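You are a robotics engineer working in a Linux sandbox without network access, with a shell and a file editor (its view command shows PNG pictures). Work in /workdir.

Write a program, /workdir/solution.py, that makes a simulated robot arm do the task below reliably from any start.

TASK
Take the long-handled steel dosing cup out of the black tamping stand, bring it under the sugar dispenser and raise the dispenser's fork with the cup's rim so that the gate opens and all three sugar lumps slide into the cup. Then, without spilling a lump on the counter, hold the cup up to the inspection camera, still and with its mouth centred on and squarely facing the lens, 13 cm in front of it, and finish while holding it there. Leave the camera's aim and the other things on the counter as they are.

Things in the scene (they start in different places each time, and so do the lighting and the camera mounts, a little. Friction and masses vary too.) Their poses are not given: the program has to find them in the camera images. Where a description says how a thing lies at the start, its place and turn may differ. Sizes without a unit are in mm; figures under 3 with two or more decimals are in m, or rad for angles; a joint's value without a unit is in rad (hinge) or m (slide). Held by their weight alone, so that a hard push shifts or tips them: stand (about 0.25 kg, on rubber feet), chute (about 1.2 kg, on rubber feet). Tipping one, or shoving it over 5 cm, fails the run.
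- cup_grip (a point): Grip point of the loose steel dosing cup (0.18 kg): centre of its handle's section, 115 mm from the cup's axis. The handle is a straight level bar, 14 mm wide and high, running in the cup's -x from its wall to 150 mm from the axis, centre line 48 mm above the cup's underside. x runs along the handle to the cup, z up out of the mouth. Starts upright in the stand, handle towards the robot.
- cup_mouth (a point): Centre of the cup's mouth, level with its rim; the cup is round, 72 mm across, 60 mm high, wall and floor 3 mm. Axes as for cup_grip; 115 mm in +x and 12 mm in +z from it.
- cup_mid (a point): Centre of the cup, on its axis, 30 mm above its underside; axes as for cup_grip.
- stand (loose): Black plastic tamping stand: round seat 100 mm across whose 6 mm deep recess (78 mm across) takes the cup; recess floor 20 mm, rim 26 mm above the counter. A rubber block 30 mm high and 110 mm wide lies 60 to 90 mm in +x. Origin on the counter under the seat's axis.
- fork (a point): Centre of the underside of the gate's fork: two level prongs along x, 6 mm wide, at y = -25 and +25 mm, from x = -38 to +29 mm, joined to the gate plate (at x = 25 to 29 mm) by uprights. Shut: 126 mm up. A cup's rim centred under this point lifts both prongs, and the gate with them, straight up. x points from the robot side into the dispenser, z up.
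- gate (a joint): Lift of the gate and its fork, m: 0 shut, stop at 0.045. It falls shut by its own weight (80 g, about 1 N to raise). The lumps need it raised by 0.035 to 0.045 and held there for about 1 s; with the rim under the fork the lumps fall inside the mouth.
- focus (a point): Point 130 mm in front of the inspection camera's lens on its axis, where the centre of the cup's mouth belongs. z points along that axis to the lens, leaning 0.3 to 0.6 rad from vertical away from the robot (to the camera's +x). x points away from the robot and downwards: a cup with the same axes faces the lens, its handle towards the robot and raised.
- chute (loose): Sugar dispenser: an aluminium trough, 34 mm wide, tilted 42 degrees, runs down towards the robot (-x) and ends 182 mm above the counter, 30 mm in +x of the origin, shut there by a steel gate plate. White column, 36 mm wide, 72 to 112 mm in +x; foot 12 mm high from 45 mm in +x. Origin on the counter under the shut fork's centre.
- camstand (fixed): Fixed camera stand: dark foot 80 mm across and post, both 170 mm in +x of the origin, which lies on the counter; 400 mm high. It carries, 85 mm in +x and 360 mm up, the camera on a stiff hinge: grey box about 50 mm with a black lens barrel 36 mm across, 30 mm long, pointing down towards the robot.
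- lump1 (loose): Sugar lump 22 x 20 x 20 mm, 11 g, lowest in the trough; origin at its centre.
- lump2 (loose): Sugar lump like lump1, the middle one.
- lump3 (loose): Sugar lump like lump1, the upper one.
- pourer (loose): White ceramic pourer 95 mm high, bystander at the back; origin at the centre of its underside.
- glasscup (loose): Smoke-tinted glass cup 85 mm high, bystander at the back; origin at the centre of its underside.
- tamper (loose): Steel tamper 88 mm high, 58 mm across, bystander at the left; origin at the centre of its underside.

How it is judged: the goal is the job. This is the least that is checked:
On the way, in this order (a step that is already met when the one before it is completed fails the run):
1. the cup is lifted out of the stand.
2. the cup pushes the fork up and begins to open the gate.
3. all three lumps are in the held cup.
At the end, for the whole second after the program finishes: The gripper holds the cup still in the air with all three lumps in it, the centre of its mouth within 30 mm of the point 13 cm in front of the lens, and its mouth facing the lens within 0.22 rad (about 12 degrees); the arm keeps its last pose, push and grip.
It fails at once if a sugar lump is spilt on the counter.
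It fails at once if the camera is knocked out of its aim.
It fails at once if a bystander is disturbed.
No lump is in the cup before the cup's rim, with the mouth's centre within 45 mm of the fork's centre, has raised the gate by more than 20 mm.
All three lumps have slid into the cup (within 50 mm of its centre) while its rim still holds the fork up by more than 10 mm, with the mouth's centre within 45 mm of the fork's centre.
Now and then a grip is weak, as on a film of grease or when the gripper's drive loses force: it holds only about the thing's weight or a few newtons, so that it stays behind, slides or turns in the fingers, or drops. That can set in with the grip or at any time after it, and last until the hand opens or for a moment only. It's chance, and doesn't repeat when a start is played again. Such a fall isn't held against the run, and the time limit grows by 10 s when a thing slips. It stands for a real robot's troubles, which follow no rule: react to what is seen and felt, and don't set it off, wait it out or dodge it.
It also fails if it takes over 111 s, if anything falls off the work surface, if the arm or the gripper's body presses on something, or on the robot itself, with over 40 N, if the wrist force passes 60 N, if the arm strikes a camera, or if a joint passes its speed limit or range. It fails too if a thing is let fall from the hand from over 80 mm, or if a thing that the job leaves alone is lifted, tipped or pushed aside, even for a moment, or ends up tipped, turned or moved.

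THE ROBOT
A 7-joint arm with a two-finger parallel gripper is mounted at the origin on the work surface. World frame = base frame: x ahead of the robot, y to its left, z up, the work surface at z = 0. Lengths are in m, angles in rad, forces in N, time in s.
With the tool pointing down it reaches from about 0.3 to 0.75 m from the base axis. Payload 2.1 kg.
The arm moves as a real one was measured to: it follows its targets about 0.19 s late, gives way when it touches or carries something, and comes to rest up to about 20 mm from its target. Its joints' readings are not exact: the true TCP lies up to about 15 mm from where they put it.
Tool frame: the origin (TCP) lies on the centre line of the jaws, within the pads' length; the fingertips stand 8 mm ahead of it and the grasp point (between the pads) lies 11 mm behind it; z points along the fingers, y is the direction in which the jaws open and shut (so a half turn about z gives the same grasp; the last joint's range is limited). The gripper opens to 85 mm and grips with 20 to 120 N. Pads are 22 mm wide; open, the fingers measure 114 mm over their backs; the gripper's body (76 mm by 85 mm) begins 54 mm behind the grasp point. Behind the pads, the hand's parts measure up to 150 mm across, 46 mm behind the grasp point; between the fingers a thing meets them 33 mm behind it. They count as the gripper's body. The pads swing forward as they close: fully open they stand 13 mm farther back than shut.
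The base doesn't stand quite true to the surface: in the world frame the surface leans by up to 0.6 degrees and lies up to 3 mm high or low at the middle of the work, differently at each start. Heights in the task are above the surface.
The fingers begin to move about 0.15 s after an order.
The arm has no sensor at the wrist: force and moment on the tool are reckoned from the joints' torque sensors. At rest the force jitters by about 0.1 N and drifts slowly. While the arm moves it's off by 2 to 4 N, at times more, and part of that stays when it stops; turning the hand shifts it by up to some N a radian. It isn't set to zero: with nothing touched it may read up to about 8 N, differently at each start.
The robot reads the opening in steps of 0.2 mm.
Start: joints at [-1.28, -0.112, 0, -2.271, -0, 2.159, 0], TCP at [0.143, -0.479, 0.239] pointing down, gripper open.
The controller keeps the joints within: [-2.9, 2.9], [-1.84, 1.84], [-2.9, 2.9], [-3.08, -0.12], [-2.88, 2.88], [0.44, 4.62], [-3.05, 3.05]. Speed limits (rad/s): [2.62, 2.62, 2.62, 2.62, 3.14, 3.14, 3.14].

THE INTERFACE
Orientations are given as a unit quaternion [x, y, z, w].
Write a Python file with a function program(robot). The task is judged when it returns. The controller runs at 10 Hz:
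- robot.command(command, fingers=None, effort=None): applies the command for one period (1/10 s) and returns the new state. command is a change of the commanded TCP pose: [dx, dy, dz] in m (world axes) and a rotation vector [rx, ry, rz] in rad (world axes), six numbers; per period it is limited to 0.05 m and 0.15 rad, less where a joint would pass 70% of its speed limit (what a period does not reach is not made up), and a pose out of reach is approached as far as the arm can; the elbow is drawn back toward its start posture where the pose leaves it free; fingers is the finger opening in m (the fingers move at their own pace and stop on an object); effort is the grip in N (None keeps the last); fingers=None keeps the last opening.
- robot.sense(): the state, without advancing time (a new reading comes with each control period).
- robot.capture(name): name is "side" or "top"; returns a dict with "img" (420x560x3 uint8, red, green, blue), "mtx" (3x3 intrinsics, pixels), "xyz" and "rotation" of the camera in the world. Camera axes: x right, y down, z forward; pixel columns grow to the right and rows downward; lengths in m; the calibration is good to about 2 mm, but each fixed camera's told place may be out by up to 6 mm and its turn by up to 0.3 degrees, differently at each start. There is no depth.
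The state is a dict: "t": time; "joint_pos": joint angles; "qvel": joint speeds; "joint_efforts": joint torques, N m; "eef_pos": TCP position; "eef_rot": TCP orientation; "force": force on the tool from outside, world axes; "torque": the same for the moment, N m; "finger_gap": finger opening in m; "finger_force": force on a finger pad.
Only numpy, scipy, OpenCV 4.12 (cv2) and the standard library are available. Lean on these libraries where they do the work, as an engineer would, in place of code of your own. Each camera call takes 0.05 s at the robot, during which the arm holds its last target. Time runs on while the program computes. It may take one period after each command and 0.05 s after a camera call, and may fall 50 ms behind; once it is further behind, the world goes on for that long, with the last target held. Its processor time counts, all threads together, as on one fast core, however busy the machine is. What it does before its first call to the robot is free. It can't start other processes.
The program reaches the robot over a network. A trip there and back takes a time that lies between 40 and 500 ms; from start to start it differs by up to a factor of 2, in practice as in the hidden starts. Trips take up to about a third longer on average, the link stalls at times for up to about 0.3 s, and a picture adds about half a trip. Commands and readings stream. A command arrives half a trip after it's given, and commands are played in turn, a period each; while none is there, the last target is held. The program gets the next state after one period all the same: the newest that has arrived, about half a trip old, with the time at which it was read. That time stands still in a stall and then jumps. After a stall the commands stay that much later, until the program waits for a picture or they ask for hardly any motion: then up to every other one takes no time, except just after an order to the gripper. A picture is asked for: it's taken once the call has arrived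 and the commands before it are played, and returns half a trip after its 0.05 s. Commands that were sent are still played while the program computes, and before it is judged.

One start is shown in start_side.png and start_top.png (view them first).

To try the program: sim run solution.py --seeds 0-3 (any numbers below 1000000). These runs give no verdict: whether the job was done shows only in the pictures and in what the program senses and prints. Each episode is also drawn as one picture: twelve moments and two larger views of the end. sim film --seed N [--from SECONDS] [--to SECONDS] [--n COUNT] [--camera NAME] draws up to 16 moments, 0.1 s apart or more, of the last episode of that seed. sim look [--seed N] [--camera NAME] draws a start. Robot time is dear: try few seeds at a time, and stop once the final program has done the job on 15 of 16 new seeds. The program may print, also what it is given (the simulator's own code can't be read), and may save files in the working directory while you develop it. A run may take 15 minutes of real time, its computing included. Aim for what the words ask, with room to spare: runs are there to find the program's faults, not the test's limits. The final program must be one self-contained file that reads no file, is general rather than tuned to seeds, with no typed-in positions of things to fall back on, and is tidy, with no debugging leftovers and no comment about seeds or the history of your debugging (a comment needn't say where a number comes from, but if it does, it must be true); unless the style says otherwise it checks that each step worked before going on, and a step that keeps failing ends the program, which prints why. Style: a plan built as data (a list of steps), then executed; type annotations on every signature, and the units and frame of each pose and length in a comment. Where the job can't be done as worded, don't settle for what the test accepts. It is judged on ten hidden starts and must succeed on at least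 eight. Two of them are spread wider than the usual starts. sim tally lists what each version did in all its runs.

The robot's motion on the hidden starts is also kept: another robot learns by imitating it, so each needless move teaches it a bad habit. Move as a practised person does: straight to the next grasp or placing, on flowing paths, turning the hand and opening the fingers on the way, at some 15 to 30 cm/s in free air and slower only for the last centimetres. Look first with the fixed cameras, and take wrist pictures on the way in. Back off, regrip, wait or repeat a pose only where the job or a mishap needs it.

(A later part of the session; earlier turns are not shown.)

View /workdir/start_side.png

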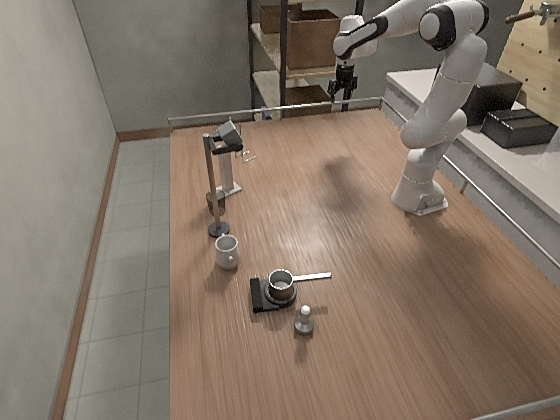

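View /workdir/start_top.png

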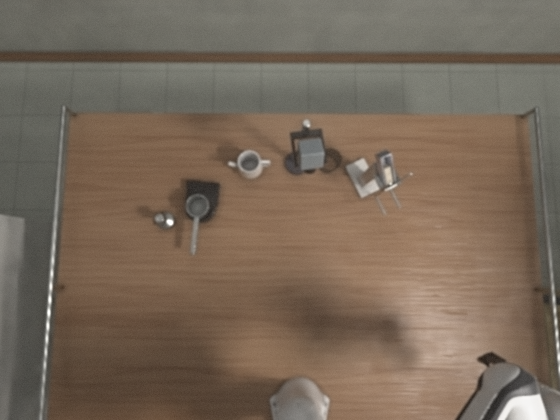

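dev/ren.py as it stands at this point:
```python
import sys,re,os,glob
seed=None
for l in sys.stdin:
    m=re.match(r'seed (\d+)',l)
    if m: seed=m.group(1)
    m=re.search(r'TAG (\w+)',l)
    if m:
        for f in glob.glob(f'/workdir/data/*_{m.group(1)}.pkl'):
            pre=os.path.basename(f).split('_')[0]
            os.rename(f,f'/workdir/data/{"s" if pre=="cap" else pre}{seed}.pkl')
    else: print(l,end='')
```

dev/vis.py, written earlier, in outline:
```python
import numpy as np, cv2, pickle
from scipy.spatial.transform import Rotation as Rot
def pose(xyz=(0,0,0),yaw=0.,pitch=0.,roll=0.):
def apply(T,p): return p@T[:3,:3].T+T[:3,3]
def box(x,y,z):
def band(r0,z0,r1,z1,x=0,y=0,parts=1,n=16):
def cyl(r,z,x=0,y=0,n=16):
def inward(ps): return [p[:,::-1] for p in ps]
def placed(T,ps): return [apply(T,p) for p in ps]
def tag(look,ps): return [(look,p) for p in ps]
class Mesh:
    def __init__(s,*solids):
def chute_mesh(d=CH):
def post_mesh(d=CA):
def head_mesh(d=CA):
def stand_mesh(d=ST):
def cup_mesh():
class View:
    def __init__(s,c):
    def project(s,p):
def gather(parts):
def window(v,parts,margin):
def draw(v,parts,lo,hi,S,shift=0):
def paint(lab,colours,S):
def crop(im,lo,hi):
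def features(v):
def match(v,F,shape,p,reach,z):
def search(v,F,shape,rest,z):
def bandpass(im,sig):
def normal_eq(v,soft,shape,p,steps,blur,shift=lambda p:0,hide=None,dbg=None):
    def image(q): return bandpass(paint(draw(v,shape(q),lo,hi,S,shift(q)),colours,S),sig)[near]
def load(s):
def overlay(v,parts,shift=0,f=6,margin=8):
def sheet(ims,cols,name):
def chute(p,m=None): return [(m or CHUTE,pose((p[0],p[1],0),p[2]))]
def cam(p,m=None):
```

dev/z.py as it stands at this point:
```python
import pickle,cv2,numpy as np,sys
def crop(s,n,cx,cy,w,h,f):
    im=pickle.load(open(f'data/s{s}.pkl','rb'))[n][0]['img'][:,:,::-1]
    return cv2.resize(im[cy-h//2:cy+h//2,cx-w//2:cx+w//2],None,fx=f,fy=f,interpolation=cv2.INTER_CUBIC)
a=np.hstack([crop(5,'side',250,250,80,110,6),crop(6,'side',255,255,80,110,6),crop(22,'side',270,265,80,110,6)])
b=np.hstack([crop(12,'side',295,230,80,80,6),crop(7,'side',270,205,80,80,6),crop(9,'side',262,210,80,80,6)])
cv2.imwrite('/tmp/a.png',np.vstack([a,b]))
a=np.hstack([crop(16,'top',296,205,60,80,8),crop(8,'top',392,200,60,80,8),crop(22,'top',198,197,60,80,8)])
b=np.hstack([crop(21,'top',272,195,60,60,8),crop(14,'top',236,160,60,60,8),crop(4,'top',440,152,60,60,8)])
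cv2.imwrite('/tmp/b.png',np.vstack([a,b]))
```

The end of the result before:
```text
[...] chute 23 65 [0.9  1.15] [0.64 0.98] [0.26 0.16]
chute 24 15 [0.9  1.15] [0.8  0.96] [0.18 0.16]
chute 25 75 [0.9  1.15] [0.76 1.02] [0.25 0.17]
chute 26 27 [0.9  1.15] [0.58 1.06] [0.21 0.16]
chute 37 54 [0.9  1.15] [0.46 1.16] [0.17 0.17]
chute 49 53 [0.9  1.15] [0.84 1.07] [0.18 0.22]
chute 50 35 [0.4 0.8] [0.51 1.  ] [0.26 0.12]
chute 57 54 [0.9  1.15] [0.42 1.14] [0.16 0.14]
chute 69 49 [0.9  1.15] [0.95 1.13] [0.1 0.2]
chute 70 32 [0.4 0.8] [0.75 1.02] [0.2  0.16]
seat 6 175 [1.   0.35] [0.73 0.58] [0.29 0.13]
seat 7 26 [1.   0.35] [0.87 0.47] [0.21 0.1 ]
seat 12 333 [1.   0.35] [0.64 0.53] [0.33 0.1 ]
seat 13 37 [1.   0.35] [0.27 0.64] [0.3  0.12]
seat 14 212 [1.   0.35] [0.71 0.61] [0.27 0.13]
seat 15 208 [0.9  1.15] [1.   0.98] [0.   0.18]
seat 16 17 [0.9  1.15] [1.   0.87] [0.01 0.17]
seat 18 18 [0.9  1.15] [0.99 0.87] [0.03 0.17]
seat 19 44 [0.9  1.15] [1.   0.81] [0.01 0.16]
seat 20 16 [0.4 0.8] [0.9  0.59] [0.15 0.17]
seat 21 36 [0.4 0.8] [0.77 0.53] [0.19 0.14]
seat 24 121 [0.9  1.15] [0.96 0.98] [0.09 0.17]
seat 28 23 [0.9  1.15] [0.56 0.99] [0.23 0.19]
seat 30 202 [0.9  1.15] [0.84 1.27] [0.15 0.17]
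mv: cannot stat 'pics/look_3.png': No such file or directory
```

```bash
cd /workdir; cat > dev/ident.py <<'E'
import numpy as np, pickle, uuid
from scipy.spatial.transform import Rotation as Rot
def program(robot):
    s=robot.sense(); cur=np.r_[s['eef_pos'],-1.28,0.]; log=[]
    R=lambda p:Rot.from_euler('ZYX',[p[3],p[4],np.pi])
    def go(p,T,hold):
        nonlocal cur
        p=np.array(p,float); a=cur.copy(); n=int(T*10)
        for i in range(1,n+hold+1):
            u=min(i/n,1); u=u*u*(3-2*u); q=a+(p-a)*u
            s=robot.command(np.r_[q[:3]-cur[:3],(R(q)*R(cur).inv()).as_rotvec()]); cur=q; log.append((q,s))
    go([.36,-.2,.2,-.3,-.1],2,0); go([.38,.2,.15,0,-.15],2.2,12)
    go([.38,.2,.10,0,-.15],.8,12); go([.38,.2,.14,0,-.15],1,12)
    go([.38,.2,.145,0,-.15],.2,10); go([.38,.2,.15,0,-.15],.2,10);go([.38,.2,.145,0,-.15],.2,10)
    go([.36,-.1,.14,.2,-.15],1.6,12); go([.42,-.1,.14,.2,-.15],1,12); go([.42,-.09,.14,.2,-.15],.3,10)
    go([.36,-.1,.25,0,.3],1.5,12)
    tag=uuid.uuid4().hex[:8]; print('TAG',tag); pickle.dump(log,open(f'/workdir/data/id_{tag}.pkl','wb'))
E
sim run dev/ident.py --seeds 4-5 | python3 dev/ren.py
cat > dev/plot.py <<'E'
import numpy as np, cv2
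def plot(rows,name,W=1500,H=190):
    out=[]
    for title,t,Y in rows:
        Y=np.asarray(Y,float).reshape(len(t),-1); im=np.full((H,W,3),255,np.uint8); lo,hi=Y.min(),Y.max()+1e-9
        X=lambda x:(x-t[0])/(t[-1]-t[0])*(W-10)+5; Z=lambda y:H-8-(y-lo)/(hi-lo)*(H-16)
        for k in range(int(t[0])+1,int(t[-1])+1): cv2.line(im,(int(X(k)),0),(int(X(k)),H),(230,230,230)); cv2.putText(im,str(k),(int(X(k)),H-2),0,.35,(90,90,90))
        cv2.line(im,(0,int(Z(0))),(W,int(Z(0))),(170,170,170))
        for y,c in zip(Y.T,[(0,0,255),(0,160,0),(255,0,0),(0,170,220),(200,0,200),(200,200,0),(0,0,0)]): cv2.polylines(im,[np.c_[X(np.array(t)),Z(y)].astype(np.int32)],False,c,1,cv2.LINE_AA)
        cv2.putText(im,f'{title} [{lo:.3f},{hi:.3f}]',(5,14),0,.5,(0,0,0)); im[-1]=0; out.append(im)
    cv2.imwrite(name,np.vstack(out))
E
cat > dev/t4.py <<'E'
import sys; sys.path.insert(0,'dev')
import pickle,numpy as np
from plot import plot
from scipy.spatial.transform import Rotation as Rot
rows=[]
for s in (4,5):
    L=pickle.load(open(f'data/id{s}.pkl','rb')); c=np.array([q for q,_ in L]); S={k:np.array([x[k] for _,x in L]) for k in L[0][1]}
    t=np.arange(len(L))*.1+.1; print(np.round(t-S['t'],2)[::6])
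    R=Rot.from_euler('ZYX',np.c_[c[:,3],c[:,4],np.full(len(c),np.pi)])
    k=4; idx=np.maximum(np.arange(len(c))-k,0)
    if s==4: rows.append(('cmd',t,c[:,:3]))
    rows+=[('err mm',t,np.clip(1000*(S['eef_pos']-c[idx,:3]),-25,25)),('rot err',t,np.clip((Rot.from_quat(S['eef_rot'])*R[idx].inv()).as_rotvec(),-.06,.06)),('F',t,S['force']-S['force'][0]),('M',t,S['torque']-S['torque'][0])]
    print(S['joint_pos'][::25].round(2))
plot(rows,'/tmp/a.png',H=160)
E
python3 dev/t4.py
```

View /tmp/a.png

```text
seed 4: ran (23.68 s)
  peaks (forces smoothed over 0.04 s; joint_speed as a share of its limit): {'wrist_N': 0.97, 'joint_speed': 0.28}
  printed:
seed 5: ran (23.65 s)
  peaks (forces smoothed over 0.04 s; joint_speed as a share of its limit): {'wrist_N': 0.99, 'joint_speed': 0.28}
  printed:
seed 4 drawn, picture: /workdir/pics/film_26_4.png
seed 5 drawn, picture: /workdir/pics/film_26_5.png
2 run
[0.1  0.18 0.18 0.18 0.18 0.18 0.18 0.17 0.18 0.17 0.17 0.17 0.17 0.18
 0.18 0.17 0.18 0.18 0.18 0.18 0.17 0.18 0.18 0.18 0.18 0.17 0.18 0.18
 0.18 0.18 0.18 0.18 0.18 0.18 0.18 0.18 0.18]
[[-1.28 -0.1   0.   -2.27  0.    2.16 -0.  ]
 [-0.72 -0.38  0.21 -2.66  0.13  2.36 -0.29]
 [-0.01 -0.3   0.56 -2.72  0.15  2.58  0.4 ]
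 [ 0.22 -0.11  0.29 -2.73 -0.09  2.74  0.58]
 [ 0.37 -0.2   0.14 -2.73 -0.09  2.67  0.59]
 [ 0.42 -0.22  0.09 -2.72 -0.09  2.64  0.59]
 [ 0.16 -0.43 -0.48 -2.9  -0.25  2.64 -0.25]
 [ 0.13 -0.24 -0.41 -2.73 -0.07  2.64 -0.41]
 [-0.05 -0.23 -0.19 -2.73  0.03  2.64 -0.45]]
[0.1  0.14 0.14 0.14 0.14 0.14 0.14 0.14 0.14 0.14 0.14 0.14 0.14 0.14
 0.14 0.14 0.14 0.14 0.14 0.14 0.14 0.14 0.14 0.14 0.14 0.14 0.14 0.14
 0.14 0.14 0.14 0.14 0.14 0.14 0.14 0.14 0.14]
[[-1.28 -0.1   0.   -2.27  0.    2.16 -0.  ]
 [-0.71 -0.38  0.21 -2.66  0.13  2.36 -0.29]
 [-0.   -0.29  0.54 -2.72  0.15  2.58  0.4 ]
 [ 0.23 -0.11  0.28 -2.73 -0.1   2.74  0.58]
 [ 0.37 -0.2   0.14 -2.73 -0.09  2.67  0.59]
 [ 0.42 -0.22  0.09 -2.72 -0.09  2.64  0.59]
 [ 0.15 -0.43 -0.5  -2.9  -0.26  2.64 -0.27]
 [ 0.13 -0.24 -0.4  -2.73 -0.06  2.64 -0.41]
 [-0.06 -0.23 -0.18 -2.73  0.03  2.63 -0.45]]
```

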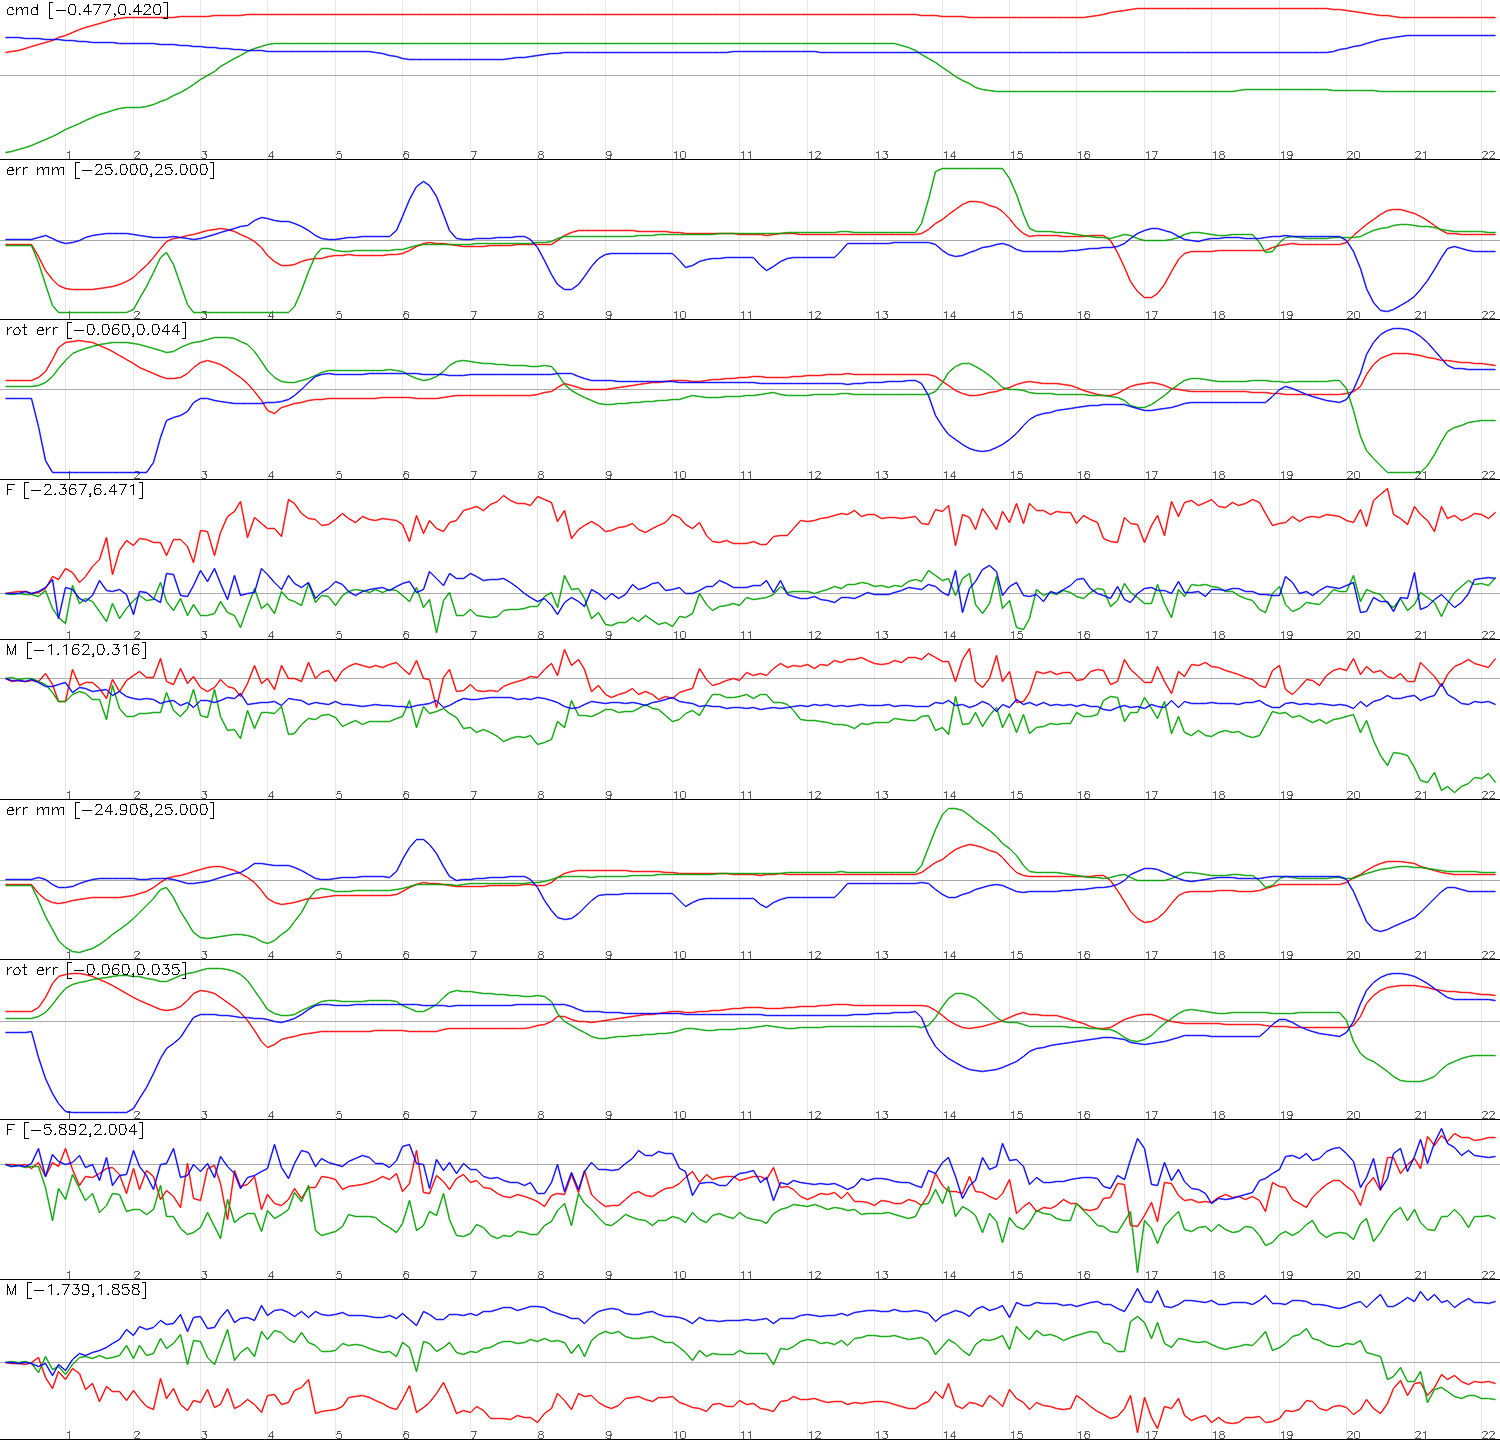

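```bash
cd /workdir; cat > solution.py <<'E'
"""Fill the dosing cup at the sugar dispenser and hold it up to the inspection camera.

Things are found by matching simple solid models to the pictures of the two fixed cameras.
The held cup is measured the same way, which cancels the arm's and the cameras' own errors.

Unless a comment says otherwise, lengths are in m, angles in rad, and frames are the world's.
A pose is [x, y, z, yaw, pitch, roll] (turns about z, then y, then x); a frame is its 4x4 matrix.
The cup's frame is that of cup_mouth. The hand's frame has its origin at the grasp point, x ahead
and z up along the hand, so that it is level when the fingers point straight down.
"""
from __future__ import annotations

from collections import Counter, deque
from dataclasses import dataclass, field, replace
from itertools import product
from typing import Any, Callable, Sequence

import cv2
import numpy as np
from scipy.ndimage import uniform_filter1d
from scipy.spatial import cKDTree
from scipy.spatial.transform import Rotation

cv2.setNumThreads(1)

Array = np.ndarray
Span = tuple[float, float]

# Lengths along the cup's axes, m
CUP_RADIUS = 0.036
CUP_HEIGHT = 0.060
GRIP = (-0.115, 0.0, -0.012)        # cup_grip, cup frame
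# Heights of the cup's mouth above the counter, m
SEATED = 0.080                      # in the stand
CARRIED = 0.106                     # clears the stand below and the fork above
FORK_SHUT = 0.126
GATE_LIFT = 0.041                   # m above FORK_SHUT
HINGE = (0.085, 0.0, 0.360)         # the camera's hinge, m, camstand frame
FOCUS_RANGE = 0.160                 # m from the hinge along the lens axis: barrel plus 13 cm

PERIOD = 0.1                        # s
TCP_AHEAD = 0.011                   # m from the grasp point to the TCP, along the fingers
FAST, SLOW = 0.28, 0.06             # m/s in free air and for the last centimetres
TURN_RATE = 0.8                     # rad/s
OPENING = 0.060                     # m between the pads on the way to the handle
HANDLE_GAP = (0.009, 0.021)         # m between the pads with the handle in them
FIRM, LOOSE = 110.0, 20.0           # N of grip
BUMP_FORCE = 22.0                   # N of change in the force on the tool that stops a move
SLIP_ANGLE = 0.12                   # rad that the cup may turn in the fingers
MAX_FAILURES = 3                    # of any one step


class Mishap(Exception):
    """A step did not work."""


class Slip(Mishap):
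    """The cup is not firmly in the hand."""


# ---------------------------------------------------------------------------------- geometry

def frame(xyz: Sequence[float] = (0, 0, 0), yaw: float = 0.0, pitch: float = 0.0,
          roll: float = 0.0) -> Array:
    matrix = np.eye(4)
    matrix[:3, :3] = Rotation.from_euler("ZYX", [yaw, pitch, roll]).as_matrix()
    matrix[:3, 3] = xyz
    return matrix


def frame_of(pose: Array) -> Array:
    return frame(pose[:3], *pose[3:])


def pose_of(matrix: Array) -> Array:
    return np.r_[matrix[:3, 3], Rotation.from_matrix(matrix[:3, :3]).as_euler("ZYX")]


def transform(matrix: Array, points: Array) -> Array:
    return points @ matrix[:3, :3].T + matrix[:3, 3]


def raised(pose: Array, height: float) -> Array:
    """The pose moved up by height, m."""
    return pose + [0, 0, height, 0, 0, 0]


# ------------------------------------------------------------------------------------ models
# Model sizes are in mm, in each thing's own frame. Those the task does not give were measured
# in the cameras' pictures. A patch is a set of quads (n x 4 x 3) that shares one colour.

DARK, GREY, WHITE, AROUND, MIRROR = range(5)    # how a patch looks; AROUND is the background
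Patch = tuple[int, Array]


def box(look: int, x: Span, y: Span, z: Span) -> list[Patch]:
    """The faces -x, +x, -y, +y, -z, +z."""
    corners = np.array(list(product(sorted(x), sorted(y), sorted(z))), float)
    faces = [0, 1, 3, 2], [4, 6, 7, 5], [0, 4, 5, 1], [2, 3, 7, 6], [0, 2, 6, 4], [1, 5, 7, 3]
    return [(look, corners[[face]]) for face in faces]


def band(look: int, r: Span, z: Span, at: Span = (0, 0), sides: int = 16,
         patches: int = 1) -> list[Patch]:
    """The surface between two level circles; it faces outward if it rises, up if it narrows."""
    angle = np.linspace(0, 2 * np.pi, sides + 1)
    a, b = (np.c_[at[0] + radius * np.cos(angle), at[1] + radius * np.sin(angle),
                  np.full(sides + 1, height)] for radius, height in zip(r, z))
    quads = np.stack([a[:-1], a[1:], b[1:], b[:-1]], axis=1)
    return [(look, part) for part in np.split(quads, patches)]


def cylinder(wall: int, lid: int, r: float, z: Span, at: Span = (0, 0),
             sides: int = 16) -> list[Patch]:
    return band(wall, (r, r), z, at, sides) + band(lid, (r, 0), (z[1], z[1]), at, sides)


class Mesh:
    """Solids that are drawn from far to near, the patches of each in the order given."""

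    def __init__(self, *solids: list[Patch]) -> None:
        patches = []
        for solid in solids:
            points = np.concatenate([quads for _, quads in solid]).reshape(-1, 3)
            centre = (points.min(0) + points.max(0)) / 2
            patches += [np.insert(quads, 4, centre, axis=1) for _, quads in solid]
        self.quads = np.concatenate(patches) / 1000     # m; four corners and the solid's centre
        self.patch = np.repeat(np.arange(len(patches)), [len(quads) for quads in patches])
        self.looks = [look for solid in solids for look, _ in solid]


def trough() -> list[Patch]:
    inside = [(look, quads[:, ::-1]) for look, quads in box(GREY, (0, 124), (-15, 15), (0, 25))]
    lumps = box(WHITE, (18, 84), (-9, 9), (0, 20))
    outside = box(GREY, (0, 126), (-17, 17), (-3, 25))
    placed = [(look, transform(TROUGH_MM, quads))
              for look, quads in inside[1:5] + lumps + outside[1:4]]
    return [(look, np.maximum(quads, (30, -np.inf, 0))) for look, quads in placed]


TROUGH_MM = frame((30, 0, 182), pitch=-np.radians(42))   # lip of the trough, chute frame, mm
CHUTE = Mesh(
    box(WHITE, (45, 164), (-35, 35), (0, 12)), box(GREY, (72, 112), (-18, 18), (12, 216)),
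    trough(), box(GREY, (25, 29), (-28, 28), (184, 230)),
    *(solid for s in (-1, 1) for solid in (
        box(GREY, (-38, 25), (22 * s, 28 * s), (126, 132)),
        box(MIRROR, (25, 29), (22 * s, 28 * s), (126, 184)),
        box(GREY, (32, 80), (18 * s, 30 * s), (211, 219)),
        cylinder(MIRROR, GREY, 3, (168, 304), (34, 31 * s), 6))))
CAMSTAND = Mesh(
    cylinder(DARK, DARK, 40, (0, 12), (170, 0)), band(MIRROR, (8.5, 8.5), (12, 300), (170, 0), 8),
    cylinder(MIRROR, WHITE, 8.5, (300, 400), (170, 0), 8),
    box(DARK, (148.5, 162), (-32, 32), (352, 369)),
    *(box(DARK, (74, 162), (32 * s, 39.5 * s), (352, 369)) for s in (-1, 1)))
CAMERA = Mesh(box(GREY, (-24, 24), (-27, 27), (2, 55)), band(DARK, (18, 18), (-28, 2)))
STAND = Mesh(box(DARK, (10, 90), (-55, 55), (1, 13)) + box(DARK, (60, 90), (-55, 55), (9, 30))
             + cylinder(DARK, DARK, 50, (1, 26)))
CUP = Mesh(
    band(GREY, (33, 0), (-57, -57), sides=20) + band(GREY, (33, 33), (0, -57), sides=20, patches=4)
    + band(MIRROR, (36, 36), (-60, 0), sides=20, patches=4) + band(GREY, (36, 33), (0, 0), sides=20),
    box(GREY, (-150, -36), (-7, 7), (-19, -5)))
TAMPER = Mesh(cylinder(MIRROR, GREY, 29, (0, 12)), cylinder(GREY, GREY, 14, (12, 88), sides=8))
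HAND = Mesh(box(MIRROR, (-20, 20), (-30, 30), (-22, 45)),
            cylinder(MIRROR, MIRROR, 48, (45, 170), sides=8),
            cylinder(MIRROR, MIRROR, 62, (170, 350), sides=8))


@dataclass(frozen=True)
class Thing:
    """A model at a place. The camstand's pitch is that of the camera on its hinge."""
    mesh: Mesh
    pose: Array                                             # world frame, m and rad
    shift: Array = field(default_factory=lambda: np.zeros(2))   # side camera's error here, px

    def parts(self) -> list[tuple[Mesh, Array]]:
        """Each rigid part with its frame."""
        if self.mesh is not CAMSTAND:
            return [(self.mesh, frame_of(self.pose))]
        base = frame(self.pose[:3], self.pose[3])
        return [(CAMSTAND, base), (CAMERA, base @ frame(HINGE, pitch=self.pose[4]))]

    def moved(self, step: Array) -> Thing:
        """step holds the changes of the pose and then of the shift."""
        return replace(self, pose=self.pose + step[:6], shift=self.shift + step[6:])


@dataclass(frozen=True)
class Shape:
    """The quads of some things in the world, m; patches are labelled from 1, 0 is background."""
    quads: Array
    labels: Array
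    looks: Array

    @staticmethod
    def of(*things: Thing) -> Shape:
        quads, labels, looks = [np.zeros((0, 5, 3))], [np.zeros(0, int)], [AROUND]
        for mesh, matrix in (part for thing in things for part in thing.parts()):
            quads.append(transform(matrix, mesh.quads))
            labels.append(mesh.patch + len(looks))
            looks += mesh.looks
        return Shape(np.concatenate(quads), np.concatenate(labels), np.array(looks))

    def __add__(self, other: Shape) -> Shape:
        return Shape(np.r_[self.quads, other.quads],
                     np.r_[self.labels, other.labels + len(self.looks) - 1],
                     np.r_[self.looks, other.looks[1:]])


# ------------------------------------------------------------------------------------ vision

OVERSAMPLING = 3
TONE_AND_WARMTH = np.array([[1 / 3, 1 / 3, 1 / 3], [1, 0, -1]], np.float32)    # from RGB
# Greyness (0 wood, 1 colourless), its spread, brightness relative to the background, its spread
APPEARANCE = {DARK: (0.75, 0.35, 0.55, 0.17), GREY: (0.9, 0.35, 1.15, 0.4),
              WHITE: (0.85, 0.3, 1.45, 0.3)}
NUDGE = np.array([0.0015, 0.0015, 0.002, 0.02, 0.03, 0.03, 0.5, 0.5])   # about half a pixel each


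class View:
    """One picture with its camera. A window is [[left, top], [right, bottom]] in pixels."""

    def __init__(self, robot: Any, name: str) -> None:
        shot = robot.capture(name)
        self.is_side = name == "side"
        self.softness = 0.3 if self.is_side else 0.9        # blur of the lens, px
        self.rgb = shot["img"]
        self.colour = self.rgb.astype(np.float32) @ TONE_AND_WARMTH.T
        self.origin = np.asarray(shot["xyz"])
        self.matrix = shot["mtx"] @ Rotation.from_quat(shot["rotation"]).as_matrix().T
        self.evidence = self._weigh_looks()

    def _weigh_looks(self) -> Array:
        """Per pixel and look, from -1 to 1: how much better it fits than the background does."""
        small = cv2.medianBlur(cv2.resize(self.rgb, None, fx=0.25, fy=0.25), 19)
        behind = cv2.resize(small.astype(np.float32) @ TONE_AND_WARMTH.T, self.rgb.shape[1::-1])
        colour = cv2.GaussianBlur(self.colour, (0, 0), 0.7)
        warmth, warmth_behind = (c[..., 1] / (c[..., 0] + 3) for c in (colour, behind))
        wood = float(np.percentile(warmth_behind[::8, ::8], 70))
        grey, grey_behind = (np.clip(1.15 - 1.3 * w / wood, 0, 1) for w in (warmth, warmth_behind))
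        bright = np.minimum((colour[..., 0] + 3) / (behind[..., 0] + 3), 1.5)
        plain = np.exp(-((grey - grey_behind) ** 2 + (bright - 1) ** 2) / (2 * 0.22 ** 2))
        fits = [np.exp(-(((grey - g) / dg) ** 2 + ((bright - b) / db) ** 2) / 2) - plain
                for g, dg, b, db in APPEARANCE.values()]
        return cv2.merge(fits + [0.6 * (plain - 1)])

    def project(self, points: Array, shift: Array | float = 0.0) -> Array:
        """Pixels of world points; the shift, px, corrects the side camera only."""
        rays = (points - self.origin) @ self.matrix.T
        return rays[..., :2] / rays[..., 2:] + shift * self.is_side

    def locate(self, pixel: Array, height: float) -> Array:
        """The world point that a pixel shows at a height, m."""
        ray = np.linalg.solve(self.matrix, np.r_[pixel, 1])
        return self.origin + ray * (height - self.origin[2]) / ray[2]

    def window(self, shape: Shape, shift: Array, margin: int) -> Array:
        pixels = self.project(shape.quads, shift).reshape(-1, 2)
        return np.array([pixels.min(0) - margin, pixels.max(0) + margin + 1]).astype(int)

    def draw(self, shape: Shape, shift: Array, window: Array, scale: int = 1) -> Array:
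        """The label of the patch seen at each pixel of the window."""
        size = (window[1] - window[0]) * scale
        quads = (self.project(shape.quads[:, :4], shift) - window[0] + 0.5) * scale - 0.5
        a, b = quads[:, 2] - quads[:, 0], quads[:, 3] - quads[:, 1]
        facing = a[:, 0] * b[:, 1] < a[:, 1] * b[:, 0]
        shown = np.flatnonzero(facing & ((quads.max(1) > 0) & (quads.min(1) < size)).all(1))
        distance = np.linalg.norm(shape.quads[shown, 4] - self.origin, axis=1)
        order = shown[np.argsort(-distance, kind="stable")]
        image = np.zeros(size[::-1], np.uint8)
        for quad, label in zip(np.rint(quads[order] * 16).astype(np.int32),
                               shape.labels[order].tolist()):
            cv2.fillConvexPoly(image, quad, label, shift=4)
        return image


def crop(image: Array, window: Array) -> Array:
    offset = np.c_[np.eye(2), -window[0]]
    return cv2.warpAffine(image, offset, (window[1] - window[0]).tolist(),
                          flags=cv2.INTER_NEAREST, borderMode=cv2.BORDER_REPLICATE)


def grown(mask: Array, pixels: int) -> Array:
    return cv2.dilate(mask.astype(np.uint8), np.ones((2 * pixels + 1,) * 2, np.uint8)) > 0


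def match(view: View, target: Shape, shift: Array, reach: int,
          scene: Shape | None = None) -> tuple[float, Array]:
    """Slide the target over the picture by up to reach px: the best score and its offset, px.

    The score is about 0.5 for a clear match, and is taken where the scene does not hide it.
    """
    window = view.window(target, shift, 3)
    labels = view.draw(target + scene if scene else target, shift, window)
    own = (labels > 0) & (labels < len(target.looks))
    used = own | (grown(own, 3) & ~grown(labels > 0, 1))
    looks = target.looks[labels * own]
    template = ((looks[..., None] == np.arange(MIRROR)) & used[..., None]).astype(np.float32)
    scores = cv2.matchTemplate(crop(view.evidence, window + [[-reach], [reach]]), template,
                               cv2.TM_CCORR)
    _, best, _, where = cv2.minMaxLoc(scores)
    return best / (template[..., :AROUND].sum() + 30), np.array(where) - reach


def search(top: View, guesses: Callable[[Array, float], list[Thing]], yaws: Array,
           scene: Sequence[Thing] = ()) -> tuple[float, list[Thing]]:
    """Find a group of things anywhere within reach; guesses(xy, yaw) puts it at a place."""
    known = Shape.of(*scene)

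    def attempt(xy: Array, yaw: float, reach: int) -> tuple[float, Array, float]:
        shape = Shape.of(*guesses(xy, yaw))
        score, offset = match(top, shape, np.zeros(2), reach, known if reach < 10 else None)
        centre = shape.quads[:, 4].mean(0)
        return score, xy + (top.locate(top.project(centre) + offset, centre[2]) - centre)[:2], yaw

    cells = product(np.arange(0.3, 0.8, 0.14), np.arange(-0.56, 0.6, 0.14), yaws[2::4])
    rough = sorted((attempt(np.array([x, y]), yaw, 26) for x, y, yaw in cells),
                   key=lambda found: -found[0])
    places: list[Array] = []
    for _, xy, _ in rough:
        if len(places) < 4 and all(np.linalg.norm(xy - other) > 0.03 for other in places):
            places.append(xy)
    score, xy, yaw = max((attempt(xy, yaw, 9) for xy in places for yaw in yaws),
                         key=lambda found: found[0])
    return score, guesses(xy, yaw)


def edges(image: Array, blur: float) -> Array:
    """Band-pass filter, which drops smooth shading and soft shadows; blur in px."""
    image = cv2.GaussianBlur(image, (0, 0), blur)
    return image - cv2.blur(image, (11, 11))


def compare(view: View, thing: Thing, scene: Shape, cover: Shape, free: Array,
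            blur: float) -> tuple[Array, Array]:
    """Normal equations for the free parameters that draw the thing onto the picture.

    Each patch's colour is solved for along the way. The scene is drawn with the thing; pixels
    behind the cover are ignored.
    """
    shape = Shape.of(thing)
    window = view.window(shape, thing.shift, 7)
    width, height = window[1] - window[0]
    labels = view.draw(shape + scene, thing.shift, window, OVERSAMPLING)
    own = ((labels > 0) & (labels < len(shape.looks)))[1::OVERSAMPLING, 1::OVERSAMPLING]
    near = grown(own, 3) & ~grown(view.draw(cover, thing.shift, window) > 0, 2)
    if near.sum() < 60:
        return np.zeros((len(free), len(free))), np.zeros(len(free))

    present = np.flatnonzero(np.bincount(labels.ravel()))
    rows, columns = np.indices(labels.shape, sparse=True)
    pixel = rows // OVERSAMPLING * width + columns // OVERSAMPLING
    cell = pixel * len(present) + np.searchsorted(present, np.arange(256))[labels]
    share = np.bincount(cell.ravel(), minlength=width * height * len(present))
    share = share.reshape(height, width, -1).astype(np.float32) / OVERSAMPLING ** 2
    softness = float(np.hypot(view.softness, blur))
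    basis = edges(share, softness).reshape(height, width, -1)[near].astype(float)
    seen = edges(crop(view.colour, window), blur)[near]

    weight = np.ones(len(seen))
    for _ in range(2):
        solver = np.linalg.solve((basis.T * weight) @ basis + 0.05 * np.eye(len(present)),
                                 basis.T * weight)
        residual = seen - basis @ (solver @ seen)
        error = (residual ** 2).sum(1)
        variance = 3 * np.median(error) + 1e-3
        weight = 1 / (1 + error / variance)
    palette = np.zeros((256, 1, 2), np.float32)
    palette[present, 0] = solver @ seen

    def picture(step: Array) -> Array:
        moved = thing.moved(step)
        drawn = view.draw(Shape.of(moved) + scene, moved.shift, window, OVERSAMPLING)
        return cv2.resize(cv2.LUT(cv2.merge([drawn, drawn]), palette), (width, height),
                          interpolation=cv2.INTER_AREA)

    slopes = np.zeros((len(seen), 2, len(free)))
    for column, index in enumerate(free):
        if index < 6 or view.is_side:
            step = np.diag(NUDGE)[index]
            change = edges(picture(step) - picture(-step), softness)[near] / (2 * NUDGE[index])
            slopes[..., column] = change - basis @ (solver @ change)
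    slopes = slopes.reshape(-1, len(free))
    weighted = slopes.T * np.repeat(weight, 2) / (4 * variance)
    return weighted @ slopes, weighted @ residual.ravel()


def refine(thing: Thing, views: Sequence[View], spread: Sequence[float], blurs: Sequence[float],
           scene: Sequence[Thing] = (), cover: Sequence[Thing] = ()) -> Thing:
    """Fit a thing to the pictures, one Gauss-Newton step for each blur, px.

    spread is the uncertainty of the pose (m, rad) and shift (px); a zero holds a value fixed.
    """
    free = np.flatnonzero(spread)
    prior = 1 / np.array(spread)[free] ** 2
    others, hidden = Shape.of(*scene), Shape.of(*cover)
    total = np.zeros(len(spread))
    for blur in blurs:
        terms = [compare(view, thing.moved(total), others, hidden, free, blur) for view in views]
        step = np.linalg.solve(sum(h for h, _ in terms) + np.diag(prior),
                               sum(g for _, g in terms) - prior * total[free])
        total[free] += np.clip(1.15 * step, -4 * NUDGE[free], 4 * NUDGE[free])
    return thing.moved(total)


# --------------------------------------------------------------------------------------- arm

TOOL = frame((0, 0, -TCP_AHEAD), roll=np.pi)        # the tool frame in the hand's frame
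LEVER = np.array([1, 1, 1, 0.15, 0.15, 0.15])       # m per unit of pose, to compare poses
MAX_DROOP = np.array([0.025, 0.025, 0.025, 0.08, 0.08, 0.08])
Leg = tuple[Array, float]                           # hand poses to pass (n x 6), speed in m/s


class Arm:
    """Streams hand poses and makes up for the way the arm falls short of them."""

    def __init__(self, robot: Any) -> None:
        self.robot = robot
        self.state = robot.sense()
        self.goal = self.pose                       # where the hand is meant to be
        self.sent = deque([self.goal] * 9, maxlen=9)    # the poses last commanded
        self.droop = np.zeros(6)                    # measured pose less commanded pose
        self.holding = False

    @property
    def pose(self) -> Array:
        """The hand's pose as the joints read it."""
        tool = frame(self.state["eef_pos"])
        tool[:3, :3] = Rotation.from_quat(self.state["eef_rot"]).as_matrix()
        return pose_of(tool @ np.linalg.inv(TOOL))

    @property
    def has_handle(self) -> bool:
        return HANDLE_GAP[0] < self.state["finger_gap"] < HANDLE_GAP[1]

    def step(self, goal: Array, fingers: float | None = None, effort: float | None = None,
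             yielding: bool = False) -> None:
        """One control period. A yielding arm does not push back against what deflects it."""
        command = goal - self.droop
        before, after = frame_of(self.sent[-1]) @ TOOL, frame_of(command) @ TOOL
        turn = Rotation.from_matrix(after[:3, :3] @ before[:3, :3].T).as_rotvec()
        last_read = self.state["t"]
        self.state = self.robot.command(np.r_[after[:3, 3] - before[:3, 3], turn], fingers, effort)
        self.goal = goal
        self.sent.append(command)
        if self.state["t"] > last_read and not yielding:
            self._estimate_droop()
        if self.holding and self.state["finger_gap"] < HANDLE_GAP[0]:
            raise Slip("the cup has left the fingers")

    def _estimate_droop(self) -> None:
        """The delay varies, so compare the reading with the nearest of the recent commands."""
        recent = np.array(self.sent)[:-3]
        track = np.linspace(recent[:-1], recent[1:], 12).reshape(-1, 6)
        misses = self.pose - track
        miss = misses[np.linalg.norm((misses - self.droop) * LEVER, axis=1).argmin()]
        speed = np.linalg.norm((recent[-1] - recent[0]) * LEVER) / (PERIOD * (len(recent) - 1))
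        gain = 0.35 / (1 + (speed / 0.08) ** 2)
        self.droop = np.clip(self.droop + gain * (miss - self.droop), -MAX_DROOP, MAX_DROOP)

    def move(self, *legs: Leg, fingers: float | None = None, effort: float | None = None,
             yielding: bool = False) -> None:
        """Pass through the legs' poses in one flowing motion."""
        poses = np.vstack([self.goal] + [path for path, _ in legs])
        speeds = np.concatenate([np.full(len(np.atleast_2d(path)), v) for path, v in legs])
        hops = np.diff(poses, axis=0)
        times = np.r_[0, np.cumsum(np.maximum(np.linalg.norm(hops[:, :3], axis=1) / speeds,
                                              np.abs(hops[:, 3:]).max(1) / TURN_RATE) + 1e-6)]
        ticks = np.arange(-2, np.ceil(times[-1] / PERIOD) + 4) * PERIOD
        path = np.column_stack([np.interp(ticks, times, values) for values in poses.T])
        for width in (4, 3):
            path = uniform_filter1d(path, width, axis=0, mode="nearest")
        calm = self.state["force"]
        for pose in path[1:]:
            self.step(pose, fingers, effort, yielding)
            fingers = effort = None
            if np.linalg.norm(self.state["force"] - calm) > BUMP_FORCE:
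                self.step(self.sent[-6] + self.droop, yielding=True)
                raise Mishap("the hand ran into something")

    def wait(self, seconds: float, yielding: bool = False) -> None:
        for _ in range(round(seconds / PERIOD)):
            self.step(self.goal, yielding=yielding)

    def settle(self, tolerance: float, seconds: float) -> None:
        """Hold the goal until the hand is within tolerance, m, or the time is up."""
        for _ in range(round(seconds / PERIOD)):
            if np.linalg.norm((self.pose - self.goal) * LEVER) < tolerance:
                break
            self.step(self.goal)

    def look(self, *cameras: str) -> list[View]:
        views = [View(self.robot, name) for name in cameras]
        self.state = self.robot.sense()
        self.sent.extend([self.sent[-1]] * len(self.sent))
        return views


# ------------------------------------------------------------------------------------ routes

# Balls that enclose the hand and wrist, and the cup: centre and radius, m, in their own frames
HAND_BALLS = np.array([[0, 0, 0, 0.025], [0, -0.03, 0.05, 0.04], [0, 0.03, 0.05, 0.04],
                       [0, 0, 0.11, 0.05], [0, 0, 0.17, 0.055], [0, 0, 0.23, 0.065],
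                       [0, 0, 0.3, 0.065]])
CUP_BALLS = np.array([[0, 0, -0.03, 0.043], [-0.065, 0, -0.012, 0.015]])
CLEARANCE = 0.035       # m kept from things where the way allows
NEAREST_REACH = 0.36    # m from the base axis, within which the arm is cramped


def outline(things: Sequence[Thing]) -> cKDTree:
    """Points along the edges of the things, world frame, m."""
    corners = Shape.of(*things).quads[:, :4]
    points = np.linspace(corners, np.roll(corners, 1, axis=1), 12).reshape(-1, 3)
    return cKDTree(np.unique(np.round(points / 0.006), axis=0) * 0.006)


def crowding(poses: Array, balls: Array, obstacles: cKDTree) -> Array:
    """For each hand pose, the squared shortfall of clearance and of room to the base, m^2."""
    turns = Rotation.from_euler("ZYX", poses[:, 3:]).as_matrix()
    centres = np.einsum("nij,bj->nbi", turns, balls[:, :3]) + poses[:, None, :3]
    gaps = obstacles.query(centres, distance_upper_bound=0.1)[0] - balls[:, 3]
    cramped = np.maximum(NEAREST_REACH - np.hypot(poses[:, 0], poses[:, 1]), 0)
    return (np.maximum(CLEARANCE - gaps, 0) ** 2).sum(1) + 0.2 * cramped ** 2


def route(start: Array, end: Array, heights: Span, balls: Array, obstacles: cKDTree) -> Array:
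    """The shortest roomy curve between two hand poses, bowed to or from the base as needed.

    It is a cubic Bezier curve; heights, m, are those of its two inner control points.
    """
    u = np.linspace(0, 1, 25)[:, None]
    blend = np.hstack([(1 - u) ** 3, 3 * u * (1 - u) ** 2, 3 * u ** 2 * (1 - u), u ** 3])
    controls = start + np.outer([0, 0.2, 0.8, 1], end - start)
    controls[1:3, 2] = heights
    outward = controls[1:3, :2] / np.linalg.norm(controls[1:3, :2], axis=1, keepdims=True)

    def cost(curve: Array) -> float:
        hops = np.linalg.norm(np.diff(curve[:, :3], axis=0), axis=1)
        return float(hops @ (1 + 4000 * crowding(curve[1:], balls, obstacles)))

    curves = []
    for bows in product(np.arange(-0.2, 0.13, 0.04), repeat=2):
        bowed = controls.copy()
        bowed[1:3, :2] += outward * np.array(bows)[:, None]
        curves.append(blend @ bowed)
    return min(curves, key=cost)


# --------------------------------------------------------------------------------------- job

class Job:
    """What is known of the scene, and the steps that act on it."""

    def __init__(self, robot: Any) -> None:
        self.arm = Arm(robot)
        self.cup: Thing                     # as last seen
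        self.stand: Thing
        self.chute: Thing
        self.camstand: Thing
        self.scene: list[Thing] = []        # all but the cup
        self.in_hand = np.eye(4)            # the cup's frame in the hand's, as the joints read it
        self.grasp_pitch = 0.0              # the cup's pitch in the hand when it was taken, rad
        self.sugar_colour = np.zeros(2)
        self.filled = False

    def hand_for(self, cup: Array) -> Array:
        """The hand's pose that puts the held cup at a pose."""
        return pose_of(frame_of(cup) @ np.linalg.inv(self.in_hand))

    def held_cup(self, hand: Array) -> Array:
        """The held cup's pose for a pose of the hand."""
        return pose_of(frame_of(hand) @ self.in_hand)

    def balls(self) -> Array:
        cup = np.c_[transform(self.in_hand, CUP_BALLS[:, :3]), CUP_BALLS[:, 3]]
        return np.vstack([HAND_BALLS, cup]) if self.arm.holding else HAND_BALLS

    def survey(self) -> None:
        top, side = self.arm.look("top", "side")
        yaws = np.linspace(-0.8, 0.8, 13)

        def seat(xy: Array, yaw: float) -> list[Thing]:
            return [Thing(STAND, np.r_[xy, 0, yaw, 0, 0]), Thing(CUP, np.r_[xy, SEATED, yaw, 0, 0])]

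        def camstand(xy: Array, yaw: float) -> list[Thing]:
            return [Thing(CAMSTAND, np.r_[xy, 0, yaw, 0.45, 0])]

        def chute(xy: Array, yaw: float) -> list[Thing]:
            return [Thing(CHUTE, np.r_[xy, 0, yaw, 0, 0])]

        def tamper(xy: Array, yaw: float) -> list[Thing]:
            return [Thing(TAMPER, np.r_[xy, 0, yaw, 0, 0])]

        things: list[Thing] = []
        self.scores = []
        for guesses in (seat, camstand, chute):
            score, found = search(top, guesses, yaws, things)
            self.scores.append(score)
            for thing in found:
                tilt = 0.2 * (thing.mesh is CAMSTAND)
                rest = [other for other in things + found if other is not thing]
                things.append(refine(thing, [top], (0.02, 0.02, 0, 0.3, tilt, 0, 0, 0),
                                     (2, 1.5, 1.2, 1), rest))
            whole = np.array([[0, 0], top.rgb.shape[1::-1]])
            top.evidence[grown(top.draw(Shape.of(*things), np.zeros(2), whole) > 0, 2)] = 0
        score, tampers = search(top, tamper, np.zeros(3))
        self.scores.append(score)
        _, shift = match(side, Shape.of(*things), np.zeros(2), 7)
        things = [replace(thing, shift=shift.astype(float)) for thing in things]
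        for index, thing in enumerate(things):
            tilt = 0.2 * (thing.mesh is CAMSTAND)
            things[index] = refine(thing, [top, side], (0.01, 0.01, 0, 0.2, tilt, 0, 1, 1),
                                   (1.3, 1, 0.8), things[:index] + things[index + 1:])
        self.stand, self.cup, self.camstand, self.chute = things
        self.scene = [self.stand, self.camstand, self.chute] + tampers
        self.obstacles = outline(self.scene)
E
cat > dev/h.py <<'E'
import sys,time,pickle,glob; sys.path.insert(0,'/workdir'); sys.path.insert(0,'/workdir/dev')
import numpy as np, cv2
import solution as S
from vis import sheet
np.set_printoptions(precision=3,suppress=True,linewidth=220)
class Fake:
    def __init__(s,shots): s.shots=shots
    def capture(s,n): return s.shots[n]
    def sense(s): return dict(t=0,eef_pos=np.array([.143,-.479,.236]),eef_rot=np.array([.802,-.597,0,0]),force=np.zeros(3),finger_gap=.085)
def fake(seed):
    d=pickle.load(open(f'/workdir/data/s{seed}.pkl','rb')); return Fake({k:v[0] for k,v in d.items()})
def overlay(v,things,f=4,margin=10,scene=()):
    sh=S.Shape.of(*things); w=v.window(sh,things[0].shift,margin); lab=v.draw(sh+S.Shape.of(*scene),things[0].shift,w,f).astype(int)
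    im=cv2.resize(S.crop(v.rgb,w),None,fx=f,fy=f,interpolation=cv2.INTER_CUBIC)[...,::-1].copy()
    own=np.where(lab<len(sh.looks),lab,0)
    e=(own!=np.roll(own,1,0))|(own!=np.roll(own,1,1)); im[e]=(im[e]*.4+np.array((0,255,0))*.6); return im
E
cat > dev/t5.py <<'E'
from h import *
ims=[]
for s in range(24):
    r=fake(s); j=S.Job(r); t0=time.process_time(); j.survey(); dt=time.process_time()-t0
    print(s,np.array(j.scores),'cup',j.cup.pose[[0,1,3]],'cam',j.camstand.pose[[0,1,3,4]],'chute',j.chute.pose[[0,1,3]],'tamp',j.scene[-1].pose[:2],np.round([j.cup.shift,j.camstand.shift,j.chute.shift],1).tolist(),round(dt,2))
    ims.append(overlay(S.View(r,'top'),[j.cup]+j.scene,f=2))
sheet(ims[:12],3,'/tmp/a.png');sheet(ims[12:],3,'/tmp/b.png')
E
export OMP_NUM_THREADS=1; python3 dev/t5.py
```

```text
0 [0.61  0.582 0.622 0.499] cup [ 0.551 -0.243 -0.1  ] cam [ 0.562  0.315 -0.195  0.524] chute [ 0.561 -0.001  0.304] tamp [0.801 0.118] [[1.6, -1.5], [2.6, -0.8], [2.4, -0.9]] 2.35
1 [0.574 0.547 0.575 0.52 ] cup [ 0.613 -0.047  0.074] cam [0.631 0.282 0.013 0.67 ] chute [ 0.616 -0.26   0.075] tamp [0.567 0.443] [[-1.5, -1.0], [-2.4, -0.5], [-2.1, -0.7]] 2.2
2 [0.47  0.589 0.566 0.443] cup [ 0.485  0.337 -0.026] cam [ 0.484 -0.246 -0.131  0.298] chute [ 0.61  -0.04  -0.539] tamp [0.836 0.194] [[-0.0, 1.3], [-0.3, 1.9], [0.2, 1.8]] 2.21
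3 [0.55  0.56  0.531 0.361] cup [ 0.573 -0.092 -0.051] cam [0.571 0.196 0.003 0.46 ] chute [ 0.638 -0.263 -0.142] tamp [0.599 0.506] [[0.6, 0.8], [0.4, 0.8], [0.7, 0.4]] 2.28
4 [0.465 0.456 0.646 0.481] cup [ 0.615  0.267 -0.019] cam [ 0.607 -0.327 -0.021  0.44 ] chute [ 0.6   -0.028  0.244] tamp [0.813 0.172] [[0.0, -1.5], [-0.9, -0.2], [-0.4, -0.6]] 2.16
5 [0.552 0.618 0.55  0.458] cup [ 0.571 -0.33  -0.153] cam [ 0.574 -0.073 -0.106  0.253] chute [ 0.625  0.248 -0.157] tamp [0.839 0.132] [[-1.2, 1.4], [-0.6, 1.4], [0.4, 0.6]] 2.3
6 [0.554 0.493 0.602 0.515] cup [ 0.563 -0.258 -0.175] cam [0.588 0.073 0.142 0.518] chute [ 0.602  0.27  -0.052] tamp [0.522 0.514] [[0.8, 0.1], [0.6, 0.3], [0.0, 1.0]] 2.18
7 [0.457 0.505 0.422 0.448] cup [ 0.538 -0.292  0.066] cam [ 0.52   0.329 -0.077  0.439] chute [ 0.487  0.005 -0.05 ] tamp [0.501 0.604] [[0.3, 0.7], [-0.0, 0.4], [0.0, 0.3]] 2.21
8 [0.576 0.505 0.64  0.622] cup [0.583 0.27  0.046] cam [ 0.627 -0.068 -0.081  0.469] chute [ 0.58  -0.303  0.132] tamp [0.605 0.504] [[1.0, -1.0], [0.6, -0.7], [0.4, -1.1]] 2.14
9 [0.565 0.514 0.51  0.438] cup [ 0.511 -0.246  0.222] cam [ 0.582  0.346 -0.189  0.449] chute [0.648 0.049 0.271] tamp [0.548 0.509] [[0.7, 2.1], [1.9, 3.0], [1.9, 3.1]] 2.22
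10 [0.544 0.474 0.607 0.511] cup [ 0.621 -0.298 -0.308] cam [ 0.667  0.25  -0.059  0.56 ] chute [ 0.63  -0.02  -0.061] tamp [0.586 0.464] [[0.3, 1.0], [0.9, 2.4], [0.9, 2.2]] 2.03
11 [0.56  0.561 0.605 0.553] cup [ 0.456  0.217 -0.172] cam [ 0.458 -0.055  0.006  0.375] chute [ 0.637 -0.227 -0.45 ] tamp [0.564 0.505] [[-3.7, 0.9], [-4.0, 0.3], [-3.3, 0.4]] 2.0
12 [0.499 0.569 0.505 0.55 ] cup [ 0.539 -0.177 -0.168] cam [0.486 0.427 0.011 0.342] chute [0.582 0.022 0.003] tamp [0.401 0.564] [[-1.6, -1.6], [-1.1, -1.0], [-1.4, -1.2]] 2.15
13 [0.577 0.535 0.615 0.432] cup [ 0.621 -0.321 -0.12 ] cam [0.619 0.27  0.126 0.304] chute [ 0.577 -0.074 -0.453] tamp [0.84  0.209] [[2.0, -3.5], [3.2, -2.8], [2.6, -2.7]] 2.16
14 [0.575 0.558 0.501 0.532] cup [ 0.555 -0.094  0.243] cam [ 0.568  0.197 -0.178  0.553] chute [ 0.562 -0.301  0.119] tamp [0.538 0.511] [[-2.1, -0.9], [-2.1, -0.8], [-1.9, -0.7]] 2.16
15 [0.607 0.495 0.508 0.507] cup [ 0.511  0.386 -0.272] cam [0.501 0.044 0.132 0.519] chute [ 0.588 -0.209  0.383] tamp [0.436 0.597] [[0.8, 0.3], [0.9, 1.4], [1.1, 1.4]] 2.15
16 [0.495 0.594 0.574 0.52 ] cup [ 0.54  -0.392  0.004] cam [0.584 0.191 0.071 0.475] chute [ 0.57   0.022 -0.081] tamp [0.558 0.498] [[-2.8, 0.1], [-2.6, -0.2], [-2.8, 0.1]] 2.31
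17 [0.56  0.636 0.6   0.459] cup [ 0.552  0.248 -0.05 ] cam [ 0.502 -0.043  0.056  0.526] chute [ 0.634 -0.276  0.105] tamp [0.796 0.135] [[-2.0, -2.3], [-2.2, -1.8], [-2.6, -2.3]] 2.19
18 [0.526 0.6   0.586 0.505] cup [ 0.495  0.201 -0.118] cam [ 0.536 -0.107  0.086  0.507] chute [ 0.523 -0.376  0.044] tamp [0.431 0.367] [[0.8, 0.8], [-0.6, 1.0], [-0.5, 1.0]] 2.21
19 [0.551 0.543 0.525 0.442] cup [ 0.601  0.018 -0.243] cam [ 0.607  0.33  -0.025  0.422] chute [ 0.615 -0.205 -0.272] tamp [0.536 0.495] [[-0.3, 0.1], [-0.3, -0.8], [-0.0, 0.3]] 2.17
20 [0.609 0.559 0.525 0.606] cup [0.544 0.182 0.138] cam [ 0.555 -0.138 -0.095  0.285] chute [ 0.582 -0.269 -0.149] tamp [0.58  0.463] [[-1.7, 0.9], [-1.7, -0.3], [-1.6, -0.3]] 2.2
21 [0.548 0.48  0.434 0.444] cup [ 0.536 -0.249 -0.308] cam [0.511 0.07  0.069 0.368] chute [ 0.533  0.245 -0.304] tamp [0.442 0.518] [[2.5, -0.4], [3.1, -0.1], [2.6, -0.9]] 2.25
22 [0.564 0.508 0.556 0.558] cup [ 0.57  -0.365  0.048] cam [ 0.604 -0.039 -0.177  0.456] chute [0.581 0.298 0.261] tamp [0.538 0.489] [[-0.1, 0.3], [0.2, 0.8], [0.6, 0.9]] 2.34
23 [0.532 0.369 0.494 0.518] cup [ 0.616  0.266 -0.177] cam [ 0.615 -0.346 -0.062  0.499] chute [0.64  0.007 0.131] tamp [0.634 0.467] [[0.1, -0.8], [-1.1, -0.5], [-0.2, -0.2]] 2.23
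```

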